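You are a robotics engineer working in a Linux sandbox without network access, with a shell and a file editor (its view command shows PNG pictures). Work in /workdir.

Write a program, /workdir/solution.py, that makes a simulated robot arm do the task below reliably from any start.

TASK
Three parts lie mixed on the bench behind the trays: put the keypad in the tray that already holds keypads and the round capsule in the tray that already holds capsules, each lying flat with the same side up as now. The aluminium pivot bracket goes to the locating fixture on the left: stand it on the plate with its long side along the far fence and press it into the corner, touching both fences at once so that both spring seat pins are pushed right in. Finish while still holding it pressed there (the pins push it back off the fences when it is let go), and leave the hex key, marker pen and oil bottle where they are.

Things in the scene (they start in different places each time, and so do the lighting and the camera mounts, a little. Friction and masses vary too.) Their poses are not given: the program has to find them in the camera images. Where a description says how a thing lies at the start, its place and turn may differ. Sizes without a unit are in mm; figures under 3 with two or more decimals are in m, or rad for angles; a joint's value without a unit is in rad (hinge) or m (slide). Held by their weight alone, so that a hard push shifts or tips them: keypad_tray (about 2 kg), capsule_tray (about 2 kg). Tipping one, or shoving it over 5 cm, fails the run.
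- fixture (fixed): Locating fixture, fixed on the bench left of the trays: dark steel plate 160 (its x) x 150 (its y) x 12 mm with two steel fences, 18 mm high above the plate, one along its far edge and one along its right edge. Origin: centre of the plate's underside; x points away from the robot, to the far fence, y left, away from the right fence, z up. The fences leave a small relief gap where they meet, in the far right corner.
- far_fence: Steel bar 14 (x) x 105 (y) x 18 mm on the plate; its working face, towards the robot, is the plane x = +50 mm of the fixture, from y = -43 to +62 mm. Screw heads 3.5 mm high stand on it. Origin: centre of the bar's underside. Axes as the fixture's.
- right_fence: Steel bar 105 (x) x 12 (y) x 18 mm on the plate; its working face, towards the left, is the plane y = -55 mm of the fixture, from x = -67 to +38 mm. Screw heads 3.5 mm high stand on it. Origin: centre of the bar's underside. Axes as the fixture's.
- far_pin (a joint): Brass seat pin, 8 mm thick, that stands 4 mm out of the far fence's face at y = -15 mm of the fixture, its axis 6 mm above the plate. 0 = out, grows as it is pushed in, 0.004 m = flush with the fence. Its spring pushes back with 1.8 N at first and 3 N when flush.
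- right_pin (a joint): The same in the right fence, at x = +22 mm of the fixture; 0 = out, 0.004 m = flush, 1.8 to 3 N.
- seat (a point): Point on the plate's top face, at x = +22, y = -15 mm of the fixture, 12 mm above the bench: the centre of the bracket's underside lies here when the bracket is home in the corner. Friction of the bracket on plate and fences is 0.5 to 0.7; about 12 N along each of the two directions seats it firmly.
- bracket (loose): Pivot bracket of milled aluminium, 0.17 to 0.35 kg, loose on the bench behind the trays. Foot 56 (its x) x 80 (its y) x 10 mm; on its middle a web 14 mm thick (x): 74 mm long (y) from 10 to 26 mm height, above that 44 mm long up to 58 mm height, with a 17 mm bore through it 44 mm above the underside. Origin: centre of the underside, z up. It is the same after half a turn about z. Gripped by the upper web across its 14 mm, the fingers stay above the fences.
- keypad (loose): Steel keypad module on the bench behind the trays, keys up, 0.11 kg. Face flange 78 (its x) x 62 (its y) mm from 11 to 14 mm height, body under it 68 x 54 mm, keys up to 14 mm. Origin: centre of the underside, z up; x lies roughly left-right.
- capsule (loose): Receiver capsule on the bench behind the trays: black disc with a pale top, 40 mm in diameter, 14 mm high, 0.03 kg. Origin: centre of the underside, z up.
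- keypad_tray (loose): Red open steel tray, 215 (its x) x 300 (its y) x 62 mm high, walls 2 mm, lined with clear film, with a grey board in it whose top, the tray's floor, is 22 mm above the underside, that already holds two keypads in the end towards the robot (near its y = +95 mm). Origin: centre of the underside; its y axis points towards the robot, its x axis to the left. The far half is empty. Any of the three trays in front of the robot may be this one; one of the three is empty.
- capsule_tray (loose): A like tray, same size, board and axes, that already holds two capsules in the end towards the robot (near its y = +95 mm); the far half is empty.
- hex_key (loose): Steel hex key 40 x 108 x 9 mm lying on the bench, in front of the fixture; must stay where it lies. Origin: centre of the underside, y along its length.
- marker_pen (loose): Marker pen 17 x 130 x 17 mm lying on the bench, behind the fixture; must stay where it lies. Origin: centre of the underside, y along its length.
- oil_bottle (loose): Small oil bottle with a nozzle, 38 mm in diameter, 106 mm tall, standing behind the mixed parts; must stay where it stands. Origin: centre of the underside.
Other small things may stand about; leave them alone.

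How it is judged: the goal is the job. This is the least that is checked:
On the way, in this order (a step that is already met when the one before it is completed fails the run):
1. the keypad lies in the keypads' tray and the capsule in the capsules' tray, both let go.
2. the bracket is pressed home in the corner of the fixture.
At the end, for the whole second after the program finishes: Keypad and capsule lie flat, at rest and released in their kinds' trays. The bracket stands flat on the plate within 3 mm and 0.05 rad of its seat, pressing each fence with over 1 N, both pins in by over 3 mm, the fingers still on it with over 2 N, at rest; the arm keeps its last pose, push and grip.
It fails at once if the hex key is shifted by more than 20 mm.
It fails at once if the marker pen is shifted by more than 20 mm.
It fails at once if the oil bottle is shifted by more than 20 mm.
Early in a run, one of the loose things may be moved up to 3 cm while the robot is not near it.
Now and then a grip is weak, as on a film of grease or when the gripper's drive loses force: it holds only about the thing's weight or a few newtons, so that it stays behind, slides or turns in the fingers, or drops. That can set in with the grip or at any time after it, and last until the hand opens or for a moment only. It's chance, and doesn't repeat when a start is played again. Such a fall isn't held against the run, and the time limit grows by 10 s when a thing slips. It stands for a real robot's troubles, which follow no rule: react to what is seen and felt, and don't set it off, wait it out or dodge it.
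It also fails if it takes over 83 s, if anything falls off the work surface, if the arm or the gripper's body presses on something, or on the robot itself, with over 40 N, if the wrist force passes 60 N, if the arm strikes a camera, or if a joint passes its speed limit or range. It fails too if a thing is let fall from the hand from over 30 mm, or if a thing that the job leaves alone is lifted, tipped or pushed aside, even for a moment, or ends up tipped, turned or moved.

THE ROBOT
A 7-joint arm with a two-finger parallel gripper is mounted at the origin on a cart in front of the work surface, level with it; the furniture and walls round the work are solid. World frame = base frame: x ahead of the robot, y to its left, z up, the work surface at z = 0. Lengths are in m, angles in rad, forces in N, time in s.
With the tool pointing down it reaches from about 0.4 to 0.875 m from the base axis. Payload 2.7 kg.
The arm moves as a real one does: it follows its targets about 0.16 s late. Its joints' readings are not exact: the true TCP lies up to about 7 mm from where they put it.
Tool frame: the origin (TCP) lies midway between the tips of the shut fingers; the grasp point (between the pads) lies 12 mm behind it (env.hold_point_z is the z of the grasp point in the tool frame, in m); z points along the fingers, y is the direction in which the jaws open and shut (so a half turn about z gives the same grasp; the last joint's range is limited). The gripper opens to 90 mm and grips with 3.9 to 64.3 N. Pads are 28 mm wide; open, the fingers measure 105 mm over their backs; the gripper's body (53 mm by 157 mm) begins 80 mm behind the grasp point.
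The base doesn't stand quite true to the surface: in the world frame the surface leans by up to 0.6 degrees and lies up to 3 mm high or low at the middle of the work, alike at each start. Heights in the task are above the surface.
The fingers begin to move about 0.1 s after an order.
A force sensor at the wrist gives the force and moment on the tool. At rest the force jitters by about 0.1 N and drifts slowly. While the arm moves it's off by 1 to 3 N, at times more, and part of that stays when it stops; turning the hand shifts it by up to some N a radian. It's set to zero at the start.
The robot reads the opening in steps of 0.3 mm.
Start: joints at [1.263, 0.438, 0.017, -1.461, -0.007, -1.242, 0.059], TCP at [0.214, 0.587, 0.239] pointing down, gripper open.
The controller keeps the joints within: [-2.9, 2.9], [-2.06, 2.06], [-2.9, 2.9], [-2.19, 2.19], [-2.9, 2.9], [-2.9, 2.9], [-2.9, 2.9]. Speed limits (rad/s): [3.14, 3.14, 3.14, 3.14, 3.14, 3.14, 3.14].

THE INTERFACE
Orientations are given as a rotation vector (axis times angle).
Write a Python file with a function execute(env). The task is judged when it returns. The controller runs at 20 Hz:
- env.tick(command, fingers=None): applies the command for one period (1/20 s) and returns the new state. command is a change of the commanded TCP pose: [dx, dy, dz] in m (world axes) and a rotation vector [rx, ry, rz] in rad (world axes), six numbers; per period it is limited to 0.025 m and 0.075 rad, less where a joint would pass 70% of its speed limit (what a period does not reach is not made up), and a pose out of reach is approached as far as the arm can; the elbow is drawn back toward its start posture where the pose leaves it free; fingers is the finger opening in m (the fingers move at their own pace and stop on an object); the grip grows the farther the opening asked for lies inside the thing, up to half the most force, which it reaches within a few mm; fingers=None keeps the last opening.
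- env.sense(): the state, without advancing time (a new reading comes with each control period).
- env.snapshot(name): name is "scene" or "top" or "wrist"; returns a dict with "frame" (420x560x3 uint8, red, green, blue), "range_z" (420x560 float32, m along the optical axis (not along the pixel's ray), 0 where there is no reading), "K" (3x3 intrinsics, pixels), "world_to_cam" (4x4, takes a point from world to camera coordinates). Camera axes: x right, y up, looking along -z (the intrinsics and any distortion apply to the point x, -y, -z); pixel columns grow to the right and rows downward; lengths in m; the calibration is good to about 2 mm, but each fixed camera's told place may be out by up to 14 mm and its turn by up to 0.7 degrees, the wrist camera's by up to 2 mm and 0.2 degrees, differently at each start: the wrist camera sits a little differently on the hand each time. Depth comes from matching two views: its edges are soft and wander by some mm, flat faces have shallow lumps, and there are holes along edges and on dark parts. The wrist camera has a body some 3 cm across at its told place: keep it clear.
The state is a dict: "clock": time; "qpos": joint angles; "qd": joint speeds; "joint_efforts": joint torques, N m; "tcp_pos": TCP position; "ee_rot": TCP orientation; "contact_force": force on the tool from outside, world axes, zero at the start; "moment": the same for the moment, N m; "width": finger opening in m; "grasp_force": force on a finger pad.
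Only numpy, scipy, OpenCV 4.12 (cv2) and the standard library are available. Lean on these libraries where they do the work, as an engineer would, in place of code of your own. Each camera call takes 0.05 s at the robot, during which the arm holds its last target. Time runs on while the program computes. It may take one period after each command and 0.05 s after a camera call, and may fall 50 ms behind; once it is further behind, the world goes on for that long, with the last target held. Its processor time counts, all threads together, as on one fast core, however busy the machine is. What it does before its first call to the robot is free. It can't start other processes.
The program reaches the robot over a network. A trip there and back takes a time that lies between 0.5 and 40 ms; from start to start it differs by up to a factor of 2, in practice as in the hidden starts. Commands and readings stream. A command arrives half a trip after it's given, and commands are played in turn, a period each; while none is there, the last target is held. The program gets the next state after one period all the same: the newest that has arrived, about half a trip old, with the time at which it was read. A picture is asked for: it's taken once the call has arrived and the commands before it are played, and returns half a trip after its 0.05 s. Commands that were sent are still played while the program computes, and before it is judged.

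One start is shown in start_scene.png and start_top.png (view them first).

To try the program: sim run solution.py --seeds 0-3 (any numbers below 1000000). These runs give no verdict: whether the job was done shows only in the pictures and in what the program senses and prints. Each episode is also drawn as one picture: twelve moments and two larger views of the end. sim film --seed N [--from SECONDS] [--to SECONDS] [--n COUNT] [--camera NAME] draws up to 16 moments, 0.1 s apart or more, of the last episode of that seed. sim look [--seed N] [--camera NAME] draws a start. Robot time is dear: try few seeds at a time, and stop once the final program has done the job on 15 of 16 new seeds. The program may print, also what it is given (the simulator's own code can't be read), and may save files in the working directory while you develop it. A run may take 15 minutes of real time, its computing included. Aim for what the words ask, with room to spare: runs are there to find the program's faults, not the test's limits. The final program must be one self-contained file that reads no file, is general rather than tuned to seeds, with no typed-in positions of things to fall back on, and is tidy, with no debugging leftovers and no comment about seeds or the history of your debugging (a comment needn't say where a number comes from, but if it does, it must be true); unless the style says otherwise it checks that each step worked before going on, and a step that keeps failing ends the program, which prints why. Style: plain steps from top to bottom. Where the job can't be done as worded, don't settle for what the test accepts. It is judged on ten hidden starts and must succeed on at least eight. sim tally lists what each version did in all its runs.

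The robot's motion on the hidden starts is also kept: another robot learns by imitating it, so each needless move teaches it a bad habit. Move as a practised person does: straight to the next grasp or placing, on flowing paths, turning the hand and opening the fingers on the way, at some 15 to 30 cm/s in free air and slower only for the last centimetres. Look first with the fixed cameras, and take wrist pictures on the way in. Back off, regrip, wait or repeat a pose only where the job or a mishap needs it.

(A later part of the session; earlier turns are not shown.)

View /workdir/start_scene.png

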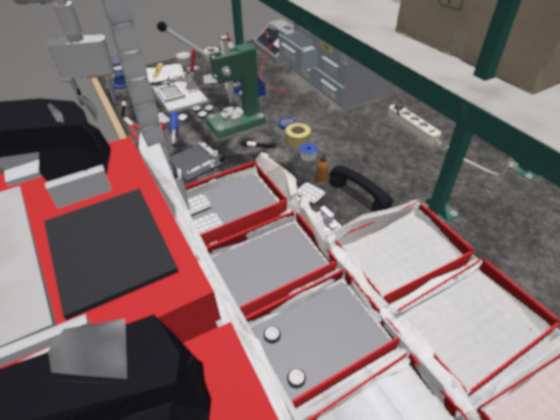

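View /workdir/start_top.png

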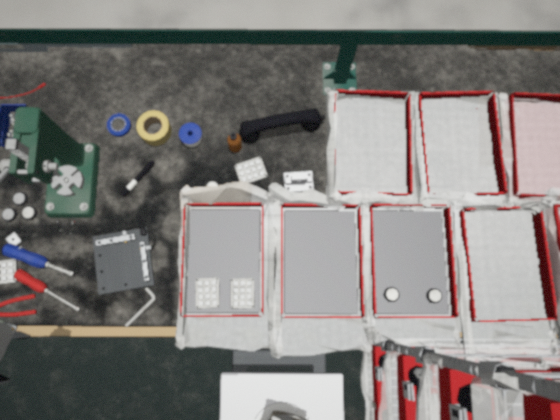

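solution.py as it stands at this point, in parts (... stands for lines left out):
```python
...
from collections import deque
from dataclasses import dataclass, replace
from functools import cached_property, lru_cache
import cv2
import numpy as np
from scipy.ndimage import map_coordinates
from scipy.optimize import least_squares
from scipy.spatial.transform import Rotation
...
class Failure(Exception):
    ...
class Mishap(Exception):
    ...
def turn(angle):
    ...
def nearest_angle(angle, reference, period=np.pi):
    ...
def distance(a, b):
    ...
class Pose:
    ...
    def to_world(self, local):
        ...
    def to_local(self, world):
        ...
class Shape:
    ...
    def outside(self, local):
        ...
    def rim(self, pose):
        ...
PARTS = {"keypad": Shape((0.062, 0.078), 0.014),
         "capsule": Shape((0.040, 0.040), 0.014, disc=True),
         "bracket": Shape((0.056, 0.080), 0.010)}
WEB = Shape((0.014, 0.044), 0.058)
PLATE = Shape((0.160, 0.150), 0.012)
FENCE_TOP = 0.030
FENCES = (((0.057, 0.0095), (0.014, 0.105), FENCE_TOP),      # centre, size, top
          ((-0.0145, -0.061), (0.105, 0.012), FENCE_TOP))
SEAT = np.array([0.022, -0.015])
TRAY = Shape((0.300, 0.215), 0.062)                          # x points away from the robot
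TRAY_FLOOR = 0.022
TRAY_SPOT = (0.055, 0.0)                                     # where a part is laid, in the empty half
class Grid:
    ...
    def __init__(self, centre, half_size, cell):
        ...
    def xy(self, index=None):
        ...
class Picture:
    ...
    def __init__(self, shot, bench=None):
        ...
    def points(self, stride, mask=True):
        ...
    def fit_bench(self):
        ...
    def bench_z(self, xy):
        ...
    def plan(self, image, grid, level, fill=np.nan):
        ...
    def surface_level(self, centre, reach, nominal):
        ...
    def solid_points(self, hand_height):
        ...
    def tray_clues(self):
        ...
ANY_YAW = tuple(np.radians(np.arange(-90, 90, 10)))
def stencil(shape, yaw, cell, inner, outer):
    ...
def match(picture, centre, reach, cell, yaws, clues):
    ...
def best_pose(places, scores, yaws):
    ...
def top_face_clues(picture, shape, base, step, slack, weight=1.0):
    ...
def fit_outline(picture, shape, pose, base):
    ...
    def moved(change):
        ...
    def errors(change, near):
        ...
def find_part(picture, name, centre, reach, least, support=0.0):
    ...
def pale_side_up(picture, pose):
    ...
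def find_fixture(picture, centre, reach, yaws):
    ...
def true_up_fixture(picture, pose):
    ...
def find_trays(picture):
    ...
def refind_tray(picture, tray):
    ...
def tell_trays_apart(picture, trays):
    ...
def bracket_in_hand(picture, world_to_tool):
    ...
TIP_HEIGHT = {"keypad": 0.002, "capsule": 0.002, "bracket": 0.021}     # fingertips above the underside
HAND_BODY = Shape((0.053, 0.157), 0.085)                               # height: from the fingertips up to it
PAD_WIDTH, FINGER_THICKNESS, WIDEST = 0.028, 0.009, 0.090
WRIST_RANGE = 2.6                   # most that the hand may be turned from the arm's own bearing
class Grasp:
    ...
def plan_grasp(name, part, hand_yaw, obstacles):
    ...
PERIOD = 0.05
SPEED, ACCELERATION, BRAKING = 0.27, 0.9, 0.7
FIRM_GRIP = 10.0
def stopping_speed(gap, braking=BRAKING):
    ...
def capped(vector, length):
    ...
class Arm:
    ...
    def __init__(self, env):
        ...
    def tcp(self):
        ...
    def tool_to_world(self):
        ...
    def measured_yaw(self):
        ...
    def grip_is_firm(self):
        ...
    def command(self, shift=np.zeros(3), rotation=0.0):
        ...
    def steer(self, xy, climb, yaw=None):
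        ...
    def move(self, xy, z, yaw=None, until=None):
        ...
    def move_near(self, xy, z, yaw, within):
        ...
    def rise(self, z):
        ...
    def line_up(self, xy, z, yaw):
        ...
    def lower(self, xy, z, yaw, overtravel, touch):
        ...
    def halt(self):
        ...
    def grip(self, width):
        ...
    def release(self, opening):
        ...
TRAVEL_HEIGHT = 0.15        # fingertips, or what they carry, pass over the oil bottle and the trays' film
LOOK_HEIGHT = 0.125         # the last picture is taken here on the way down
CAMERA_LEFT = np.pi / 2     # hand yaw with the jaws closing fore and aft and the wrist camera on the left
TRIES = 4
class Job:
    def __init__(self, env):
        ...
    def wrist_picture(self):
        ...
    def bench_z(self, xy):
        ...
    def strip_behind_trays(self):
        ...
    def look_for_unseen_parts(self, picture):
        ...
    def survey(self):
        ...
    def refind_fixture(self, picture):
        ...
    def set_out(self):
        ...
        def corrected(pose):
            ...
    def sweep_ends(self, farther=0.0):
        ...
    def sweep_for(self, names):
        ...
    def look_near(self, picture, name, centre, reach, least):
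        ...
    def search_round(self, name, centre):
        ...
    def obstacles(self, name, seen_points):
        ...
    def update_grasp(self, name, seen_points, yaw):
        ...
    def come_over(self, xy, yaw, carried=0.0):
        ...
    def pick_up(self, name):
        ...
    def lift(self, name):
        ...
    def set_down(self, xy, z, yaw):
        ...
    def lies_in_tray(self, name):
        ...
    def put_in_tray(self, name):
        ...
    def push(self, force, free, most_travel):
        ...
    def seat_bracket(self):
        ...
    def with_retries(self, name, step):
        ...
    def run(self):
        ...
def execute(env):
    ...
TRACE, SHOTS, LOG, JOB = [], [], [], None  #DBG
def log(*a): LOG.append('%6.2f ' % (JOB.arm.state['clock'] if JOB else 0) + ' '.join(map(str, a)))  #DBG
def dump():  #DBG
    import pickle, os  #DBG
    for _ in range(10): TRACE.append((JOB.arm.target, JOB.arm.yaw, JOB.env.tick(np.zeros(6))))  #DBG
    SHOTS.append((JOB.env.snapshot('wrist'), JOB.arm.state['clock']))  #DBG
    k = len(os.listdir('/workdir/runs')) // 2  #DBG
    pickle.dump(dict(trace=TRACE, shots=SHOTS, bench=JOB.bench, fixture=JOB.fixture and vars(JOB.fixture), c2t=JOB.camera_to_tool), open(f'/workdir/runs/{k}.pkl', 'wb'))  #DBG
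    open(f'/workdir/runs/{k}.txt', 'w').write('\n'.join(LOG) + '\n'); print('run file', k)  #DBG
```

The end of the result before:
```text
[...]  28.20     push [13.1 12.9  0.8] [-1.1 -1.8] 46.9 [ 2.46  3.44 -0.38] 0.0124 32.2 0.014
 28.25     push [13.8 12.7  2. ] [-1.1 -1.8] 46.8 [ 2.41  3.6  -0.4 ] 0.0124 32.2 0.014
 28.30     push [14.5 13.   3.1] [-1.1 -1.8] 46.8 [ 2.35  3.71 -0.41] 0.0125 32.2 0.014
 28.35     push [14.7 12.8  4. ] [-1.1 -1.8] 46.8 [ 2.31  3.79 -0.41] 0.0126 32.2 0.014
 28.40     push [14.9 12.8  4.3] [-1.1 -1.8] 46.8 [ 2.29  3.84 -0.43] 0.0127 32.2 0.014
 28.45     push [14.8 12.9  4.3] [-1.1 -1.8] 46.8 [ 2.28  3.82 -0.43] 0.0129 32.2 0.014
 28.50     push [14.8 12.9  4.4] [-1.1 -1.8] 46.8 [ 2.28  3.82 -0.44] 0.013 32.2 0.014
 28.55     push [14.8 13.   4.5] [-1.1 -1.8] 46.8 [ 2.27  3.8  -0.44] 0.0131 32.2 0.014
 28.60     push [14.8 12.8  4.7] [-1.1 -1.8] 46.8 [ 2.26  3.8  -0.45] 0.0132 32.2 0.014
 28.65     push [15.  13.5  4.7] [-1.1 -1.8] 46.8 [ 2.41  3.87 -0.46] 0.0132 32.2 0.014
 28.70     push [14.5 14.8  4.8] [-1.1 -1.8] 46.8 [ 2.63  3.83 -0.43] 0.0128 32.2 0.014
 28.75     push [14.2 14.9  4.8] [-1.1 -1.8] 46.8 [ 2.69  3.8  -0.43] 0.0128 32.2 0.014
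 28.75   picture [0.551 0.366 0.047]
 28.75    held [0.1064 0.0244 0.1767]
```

```bash
cd /workdir; cat > tr.py <<'E'
import pickle,sys,numpy as np,cv2
from scipy.spatial.transform import Rotation as R
k=sys.argv[1];D=pickle.load(open(f'runs/{k}.pkl','rb'));T=D['trace']
t=np.array([s['clock'] for _,_,s in T]);p=np.array([s['tcp_pos'] for _,_,s in T]);F=np.array([s['contact_force'] for _,_,s in T])
if len(sys.argv)>2:
    a,b,st=map(float,sys.argv[2:5])
    for c,y,s in [x for x in T if a<=x[2]['clock']<=b][::int(st)]:
        e=(R.from_rotvec(s['ee_rot'])*R.from_euler('xz',[np.pi,y]).inv()).as_rotvec()
        print('%.2f'%s['clock'],(s['tcp_pos']*1e3).round(1),((c-s['tcp_pos'])*1e3).round(1),'rot',(e*1e3).round(1),s['contact_force'].round(1),s['moment'].round(2),round(s['width'],4),round(s['grasp_force'],1))
I=np.full((750,1800,3),255,'u1');X=lambda t_:(t_/t[-1]*1790).astype(int)
dt=np.maximum(np.diff(t),1e-3);v=np.linalg.norm(np.diff(p,axis=0),axis=1)/dt
def pl(tt,y,y0,sc,c): cv2.polylines(I,[np.c_[X(tt),y0-y*sc].astype('i4')],False,c,1,cv2.LINE_AA);cv2.line(I,(0,y0),(1800,y0),(200,200,200))
pl(t[1:],v,250,700,(0,0,0));pl(t,p[:,2],480,900,(255,0,0));pl(t,np.array([s['width'] for _,_,s in T]),480,900,(0,150,0));pl(t,np.array([y for _,y,_ in T]),480,100,(0,150,255))
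for i,c in enumerate([(0,0,255),(0,150,0),(255,0,0)]): pl(t,F[:,i],650,5,c)
for s,c in D['shots']: cv2.line(I,(int(X(np.array(c))),0),(int(X(np.array(c))),30),(0,0,255))
for x in range(int(t[-1])+1): cv2.putText(I,str(x),(int(X(np.array(x))),745),0,.4,(0,0,0))
cv2.imwrite('tr.png',I)
print('gaps',[(round(float(a),2),round(float(d),2)) for a,d in zip(t,dt) if d>.07])
W=[s['frame'][:310,:,::-1] for s,_ in D['shots']];W+=[W[0]*0]*(-len(W)%4)
cv2.imwrite('sh.png',cv2.resize(np.vstack([np.hstack(W[i:i+4]) for i in range(0,len(W),4)]),None,fx=.8,fy=.8,interpolation=cv2.INTER_AREA))
cv2.imwrite('last.png',cv2.resize(D['shots'][-1][0]['frame'][80:310,130:430,::-1],None,fx=3,fy=3,interpolation=cv2.INTER_CUBIC))
E
python3 tr.py 0 22.7 29.5 4;python3 tr.py 0 6.5 7.6 1
```

View /workdir/tr.png

View /workdir/sh.png

```text
22.70 [543.4 372.1  49.2] [-1.  -0.3 -5.3] rot [-1.3 -2.2  1.9] [-0.8  0.3 -3. ] [0.   0.01 0.  ] 0.014 32.1
22.90 [542.9 372.2  45.1] [-0.6 -0.4 -4.8] rot [-0.4 -1.1  0.8] [-2.6 -0.7  4.8] [0.07 0.22 0.01] 0.014 32.1
23.10 [543.4 372.3  45.1] [-0.  -0.4 -0.2] rot [ 0.7 -3.1  0.9] [0.6 1.3 7.5] [ 0.41 -0.23 -0.01] 0.014 32.1
23.30 [543.2 372.1  45.1] [2.2 0.2 0.4] rot [ 1.2 -2.5  1.2] [-0.1  1.   1.5] [ 0.26 -0.04  0.01] 0.014 32.1
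23.50 [544.6 372.   45.3] [2.5 0.6 0.3] rot [-0.4  0.3  0.5] [-0.5  0.1 -1.2] [0.09 0.06 0.02] 0.014 32.1
23.70 [546.1 372.2  45.4] [ 2.6  0.7 -0. ] rot [-1.5  2.5 -0.2] [-2.9 -0.6 -0.8] [-0.1   0.49 -0.  ] 0.014 32.1
23.90 [548.  372.8  45.4] [ 1.9  0.4 -0.3] rot [-1.1  2.  -0.1] [-3.2 -0.4 -1.7] [-0.17  0.6  -0.02] 0.014 32.1
24.10 [549.4 373.2  45.4] [ 1.5  0.1 -0.7] rot [-0.8  1.5 -0.1] [-3.5 -0.6 -2.4] [-0.21  0.69 -0.02] 0.014 32.1
24.30 [549.7 373.3  45.4] [ 1.9  0.2 -0.9] rot [-1.5  3.2  0.1] [-7.5 -1.9  1.4] [-0.43  1.48  0.02] 0.014 32.1
24.50 [549.8 373.3  45.4] [ 2.1 -1.  -0.8] rot [-2.   4.3  0.1] [-8.7 -2.4  2.7] [-0.5   1.75  0.02] 0.014 32.1
24.70 [549.8 373.2  45.4] [ 2.7 -3.2 -0.7] rot [-0.8  4.8  0.9] [-6.2  0.6 -0.4] [ 0.18  1.28 -0.02] 0.014 32.1
24.90 [549.9 372.4  45.4] [ 3.4 -4.7 -0.8] rot [-0.3  5.5  2.1] [-7.5  0.9 -0.3] [ 0.17  1.56 -0.06] 0.014 32.1
25.10 [550.  371.7  45.4] [ 3.8 -6.4 -0.9] rot [0.2 6.2 3.6] [-9.   1.4  0.6] [ 0.15  1.89 -0.09] 0.014 32.1
25.30 [550.2 371.   45.5] [ 4.  -8.  -0.9] rot [0.7 6.8 5.1] [-10.4   1.2   1.4] [ 0.12  2.21 -0.12] 0.014 32.1
25.50 [550.2 370.7  45.5] [  4.1 -10.2  -0.8] rot [1.7 7.5 6.8] [-10.8   2.8   1.8] [ 0.45  2.24 -0.12] 0.014 32.1
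25.70 [550.2 369.8  45.4] [  4.2 -11.4  -0.3] rot [1.8 7.8 8.7] [-11.5   3.8  10.2] [ 0.71  2.23 -0.13] 0.014 32.1
25.90 [550.3 369.   45.3] [  3.9 -12.7   1.1] rot [ 2.3  7.5 10.6] [-10.3   4.2  10.4] [ 0.77  1.96 -0.1 ] 0.014 32.1
26.10 [550.7 367.1  45.4] [  4.  -12.7   1.8] rot [ 2.7  6.7 10.4] [-7.6  6.5  3.5] [ 1.2   1.49 -0.11] 0.014 32.1
26.30 [550.7 367.   45.5] [  4.8 -13.9   1.9] rot [ 5.1  6.9 10.9] [-7.4  8.7  1.6] [ 1.76  1.48 -0.17] 0.014 32.1
26.50 [550.7 366.9  45.6] [  5.6 -14.7   2. ] rot [ 6.6  7.7 11.4] [-7.9 10.5  2.4] [ 2.15  1.57 -0.25] 0.014 32.1
26.70 [550.7 366.9  45.6] [  6.2 -15.2   2.2] rot [ 7.6  8.2 11.9] [-7.9 11.9  3.4] [ 2.45  1.57 -0.31] 0.014 32.2
26.90 [550.7 366.9  45.6] [  7.  -15.4   2.5] rot [ 8.3  8.5 12.3] [-7.8 12.9  4.2] [ 2.7   1.52 -0.34] 0.014 32.2
27.10 [550.7 366.8  45.6] [  7.7 -15.4   2.9] rot [ 8.8  8.7 12.7] [-7.5 13.8  4.7] [ 2.89  1.48 -0.38] 0.014 32.2
27.30 [550.7 366.8  45.7] [  8.5 -15.2   3.4] rot [ 9.3  9.  12.7] [-9.1 13.   3.3] [ 2.78  1.79 -0.39] 0.014 32.2
27.50 [550.7 366.8  45.7] [  9.  -15.3   3.6] rot [ 9.8  9.3 12.4] [-10.9  12.1   1.4] [ 2.64  2.19 -0.39] 0.014 32.2
27.70 [550.8 366.8  45.9] [ 10.3 -15.3   3.3] rot [ 9.9  9.9 12.6] [-9.9 11.4 -3.8] [ 2.74  2.14 -0.38] 0.014 32.2
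27.90 [551.1 366.4  46.5] [ 11.4 -15.1   2. ] rot [ 9.8 11.1 12.6] [-12.1  11.3  -5. ] [ 2.73  2.72 -0.38] 0.014 32.2
28.10 [551.3 366.2  46.8] [ 12.1 -15.1   0.9] rot [10.1 12.3 12.4] [-13.7  10.4  -6.5] [ 2.56  3.08 -0.39] 0.014 32.2
28.30 [551.4 366.2  46.8] [ 12.4 -15.5   0.4] rot [ 9.9 13.8 12.6] [-17.   10.1  -0.2] [ 2.35  3.71 -0.41] 0.014 32.2
28.50 [551.4 366.2  46.8] [ 12.3 -16.    0.4] rot [10.1 14.2 13.1] [-17.3  10.    1.2] [ 2.28  3.82 -0.44] 0.014 32.2
28.70 [551.4 366.1  46.8] [ 12.2 -16.4   0.5] rot [10.7 14.5 12.9] [-17.4  11.9   1.6] [ 2.63  3.83 -0.43] 0.014 32.2
28.98 [551.4 366.1  46.8] [ 12.2 -16.4   0.5] rot [11.1 14.7 12.9] [-16.9  12.6   1.6] [ 2.81  3.75 -0.43] 0.014 32.2
29.18 [551.4 366.1  46.8] [ 12.2 -16.4   0.5] rot [11.4 14.7 12.8] [-16.7  13.2   1.6] [ 2.9   3.71 -0.43] 0.014 32.2
gaps [(2.01, 0.13), (2.34, 0.13), (2.73, 0.13), (5.76, 0.14), (7.6, 0.13), (8.83, 0.13), (9.27, 0.13), (12.65, 0.14), (14.34, 0.13), (16.68, 0.13), (17.31, 0.13), (17.69, 0.14), (18.13, 0.13), (21.32, 0.13), (28.75, 0.13)]
6.50 [477.3 145.   50.1] [ -1.3  -1.9 -15.1] rot [ 0.2 -3.8  4.3] [-0.7 -0.  -1.4] [ 0.  0. -0.] 0.0614 32.1
6.55 [477.1 144.6  45.9] [ -1.1  -1.6 -12.6] rot [ 0.2 -3.2  3.4] [-0.8  0.3 -1.9] [-0.01  0.02  0.01] 0.0614 32.1
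6.60 [476.9 144.3  42.4] [ -0.9  -1.3 -10.5] rot [ 0.1 -2.5  2.6] [-0.   0.1 -0.5] [0. 0. 0.] 0.0614 32.1
6.65 [476.8 144.1  39.4] [-0.8 -1.  -8.8] rot [ 0. -2.  2.] [-0.2  0.9 -1.9] [-0.    0.02  0.  ] 0.0614 32.1
6.70 [476.7 143.8  37.1] [-0.7 -0.8 -7.3] rot [-0.  -1.6  1.4] [-0.6  0.6 -1.7] [-0.    0.01 -0.  ] 0.0614 32.1
6.75 [476.6 143.7  35.1] [-0.6 -0.6 -6.3] rot [-0.1 -1.3  1. ] [ 0.1  0.5 -1.2] [-0.    0.01  0.  ] 0.0614 32.1
6.80 [476.6 143.6  33.8] [-0.6 -0.5 -5.8] rot [-0.1 -1.   0.7] [-3.9  0.2 19.9] [ 0.03  1.11 -0.  ] 0.0614 32.1
6.85 [476.6 143.6  33.7] [-0.6 -0.5 -1.1] rot [-0.2 -0.7  0.8] [-5.2  0.6 29.5] [ 0.17  1.2  -0.03] 0.0614 32.1
6.90 [476.7 143.6  33.7] [-0.6 -0.5 -1.1] rot [-0.2 -0.8  1. ] [-7.1  0.2 31.7] [ 0.1   1.65 -0.05] 0.0614 32.1
6.95 [476.7 143.6  33.7] [-0.6 -0.5 -1.1] rot [-0.2 -0.8  1. ] [-7.1  0.4 31.7] [ 0.1   1.63 -0.06] 0.0614 32.1
7.00 [476.7 143.6  33.5] [-0.7 -0.6 -1. ] rot [-0.1 -1.2  1.4] [-0.3  0.3  9.3] [0.04 0.15 0.04] 0.062 5.7
7.05 [476.8 143.8  33.3] [-0.7 -0.7 -0.7] rot [ 0.4 -1.5  1. ] [0.5 0.3 0.9] [ 0.04 -0.07  0.  ] 0.0655 0.0
7.10 [476.7 143.8  33.2] [-0.7 -0.7 -0.6] rot [ 0.6 -1.3  0.7] [0.3 0.  0. ] [-0.   -0.04  0.01] 0.0707 0.0
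7.15 [476.6 143.8  33.2] [-0.6 -0.7  1.7] rot [ 0.6 -1.1  0.5] [-0.  -0.4 -1. ] [-0.03  0.   -0.  ] 0.0762 0.0
7.20 [476.6 143.8  33.1] [-0.5 -0.8  6.2] rot [ 0.7 -1.   0.7] [-0.6 -0.5 -0.7] [-0.03  0.02  0.01] 0.08 0.0
7.25 [476.5 143.9  33.1] [-0.5 -0.8 12.9] rot [ 0.8 -1.   0.6] [-0.3 -0.4 -0.7] [-0.03  0.02 -0.  ] 0.0812 0.0
7.30 [476.1 143.7  33.2] [-0.1 -0.7 21.9] rot [0.4 0.2 0.7] [ 0.6  0.  -1.2] [ 0.02 -0.08  0.01] 0.0818 0.0
7.35 [473.8 143.   34.4] [ 2.2  0.  31.9] rot [-1.3  6.5  0.7] [-0.3  0.1 -1.4] [ 0.   -0.02  0.  ] 0.0818 0.0
7.40 [471.4 142.3  38.1] [ 4.6  0.8 41.7] rot [-2.6 12.2  0.4] [-1.4  0.4 -2.6] [0.02 0.06 0.01] 0.0821 0.0
7.45 [470.7 141.5  45. ] [ 5.3  1.5 48.3] rot [-2.7 14.1 -0.9] [-0.8  0.2 -1.4] [-0.02  0.02  0.01] 0.0821 0.0
7.50 [471.1 141.4  54.6] [ 4.9  1.7 52.3] rot [-1.7 13.9 -3.2] [ 1.2 -0.2 -1.1] [-0.03 -0.01 -0.  ] 0.0821 0.0
7.55 [471.5 141.7  65.9] [ 4.5  1.4 53.7] rot [-0.2 13.3 -5. ] [ 0.3 -0.8 -2.2] [-0.03 -0.01 -0.  ] 0.0821 0.0
7.60 [471.9 142.2  78.4] [ 4.1  0.9 52.3] rot [ 1.4 12.7 -6.2] [-0.8 -0.2 -0.4] [0.   0.   0.01] 0.0821 0.0
gaps [(2.01, 0.13), (2.34, 0.13), (2.73, 0.13), (5.76, 0.14), (7.6, 0.13), (8.83, 0.13), (9.27, 0.13), (12.65, 0.14), (14.34, 0.13), (16.68, 0.13), (17.31, 0.13), (17.69, 0.14), (18.13, 0.13), (21.32, 0.13), (28.75, 0.13)]
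```

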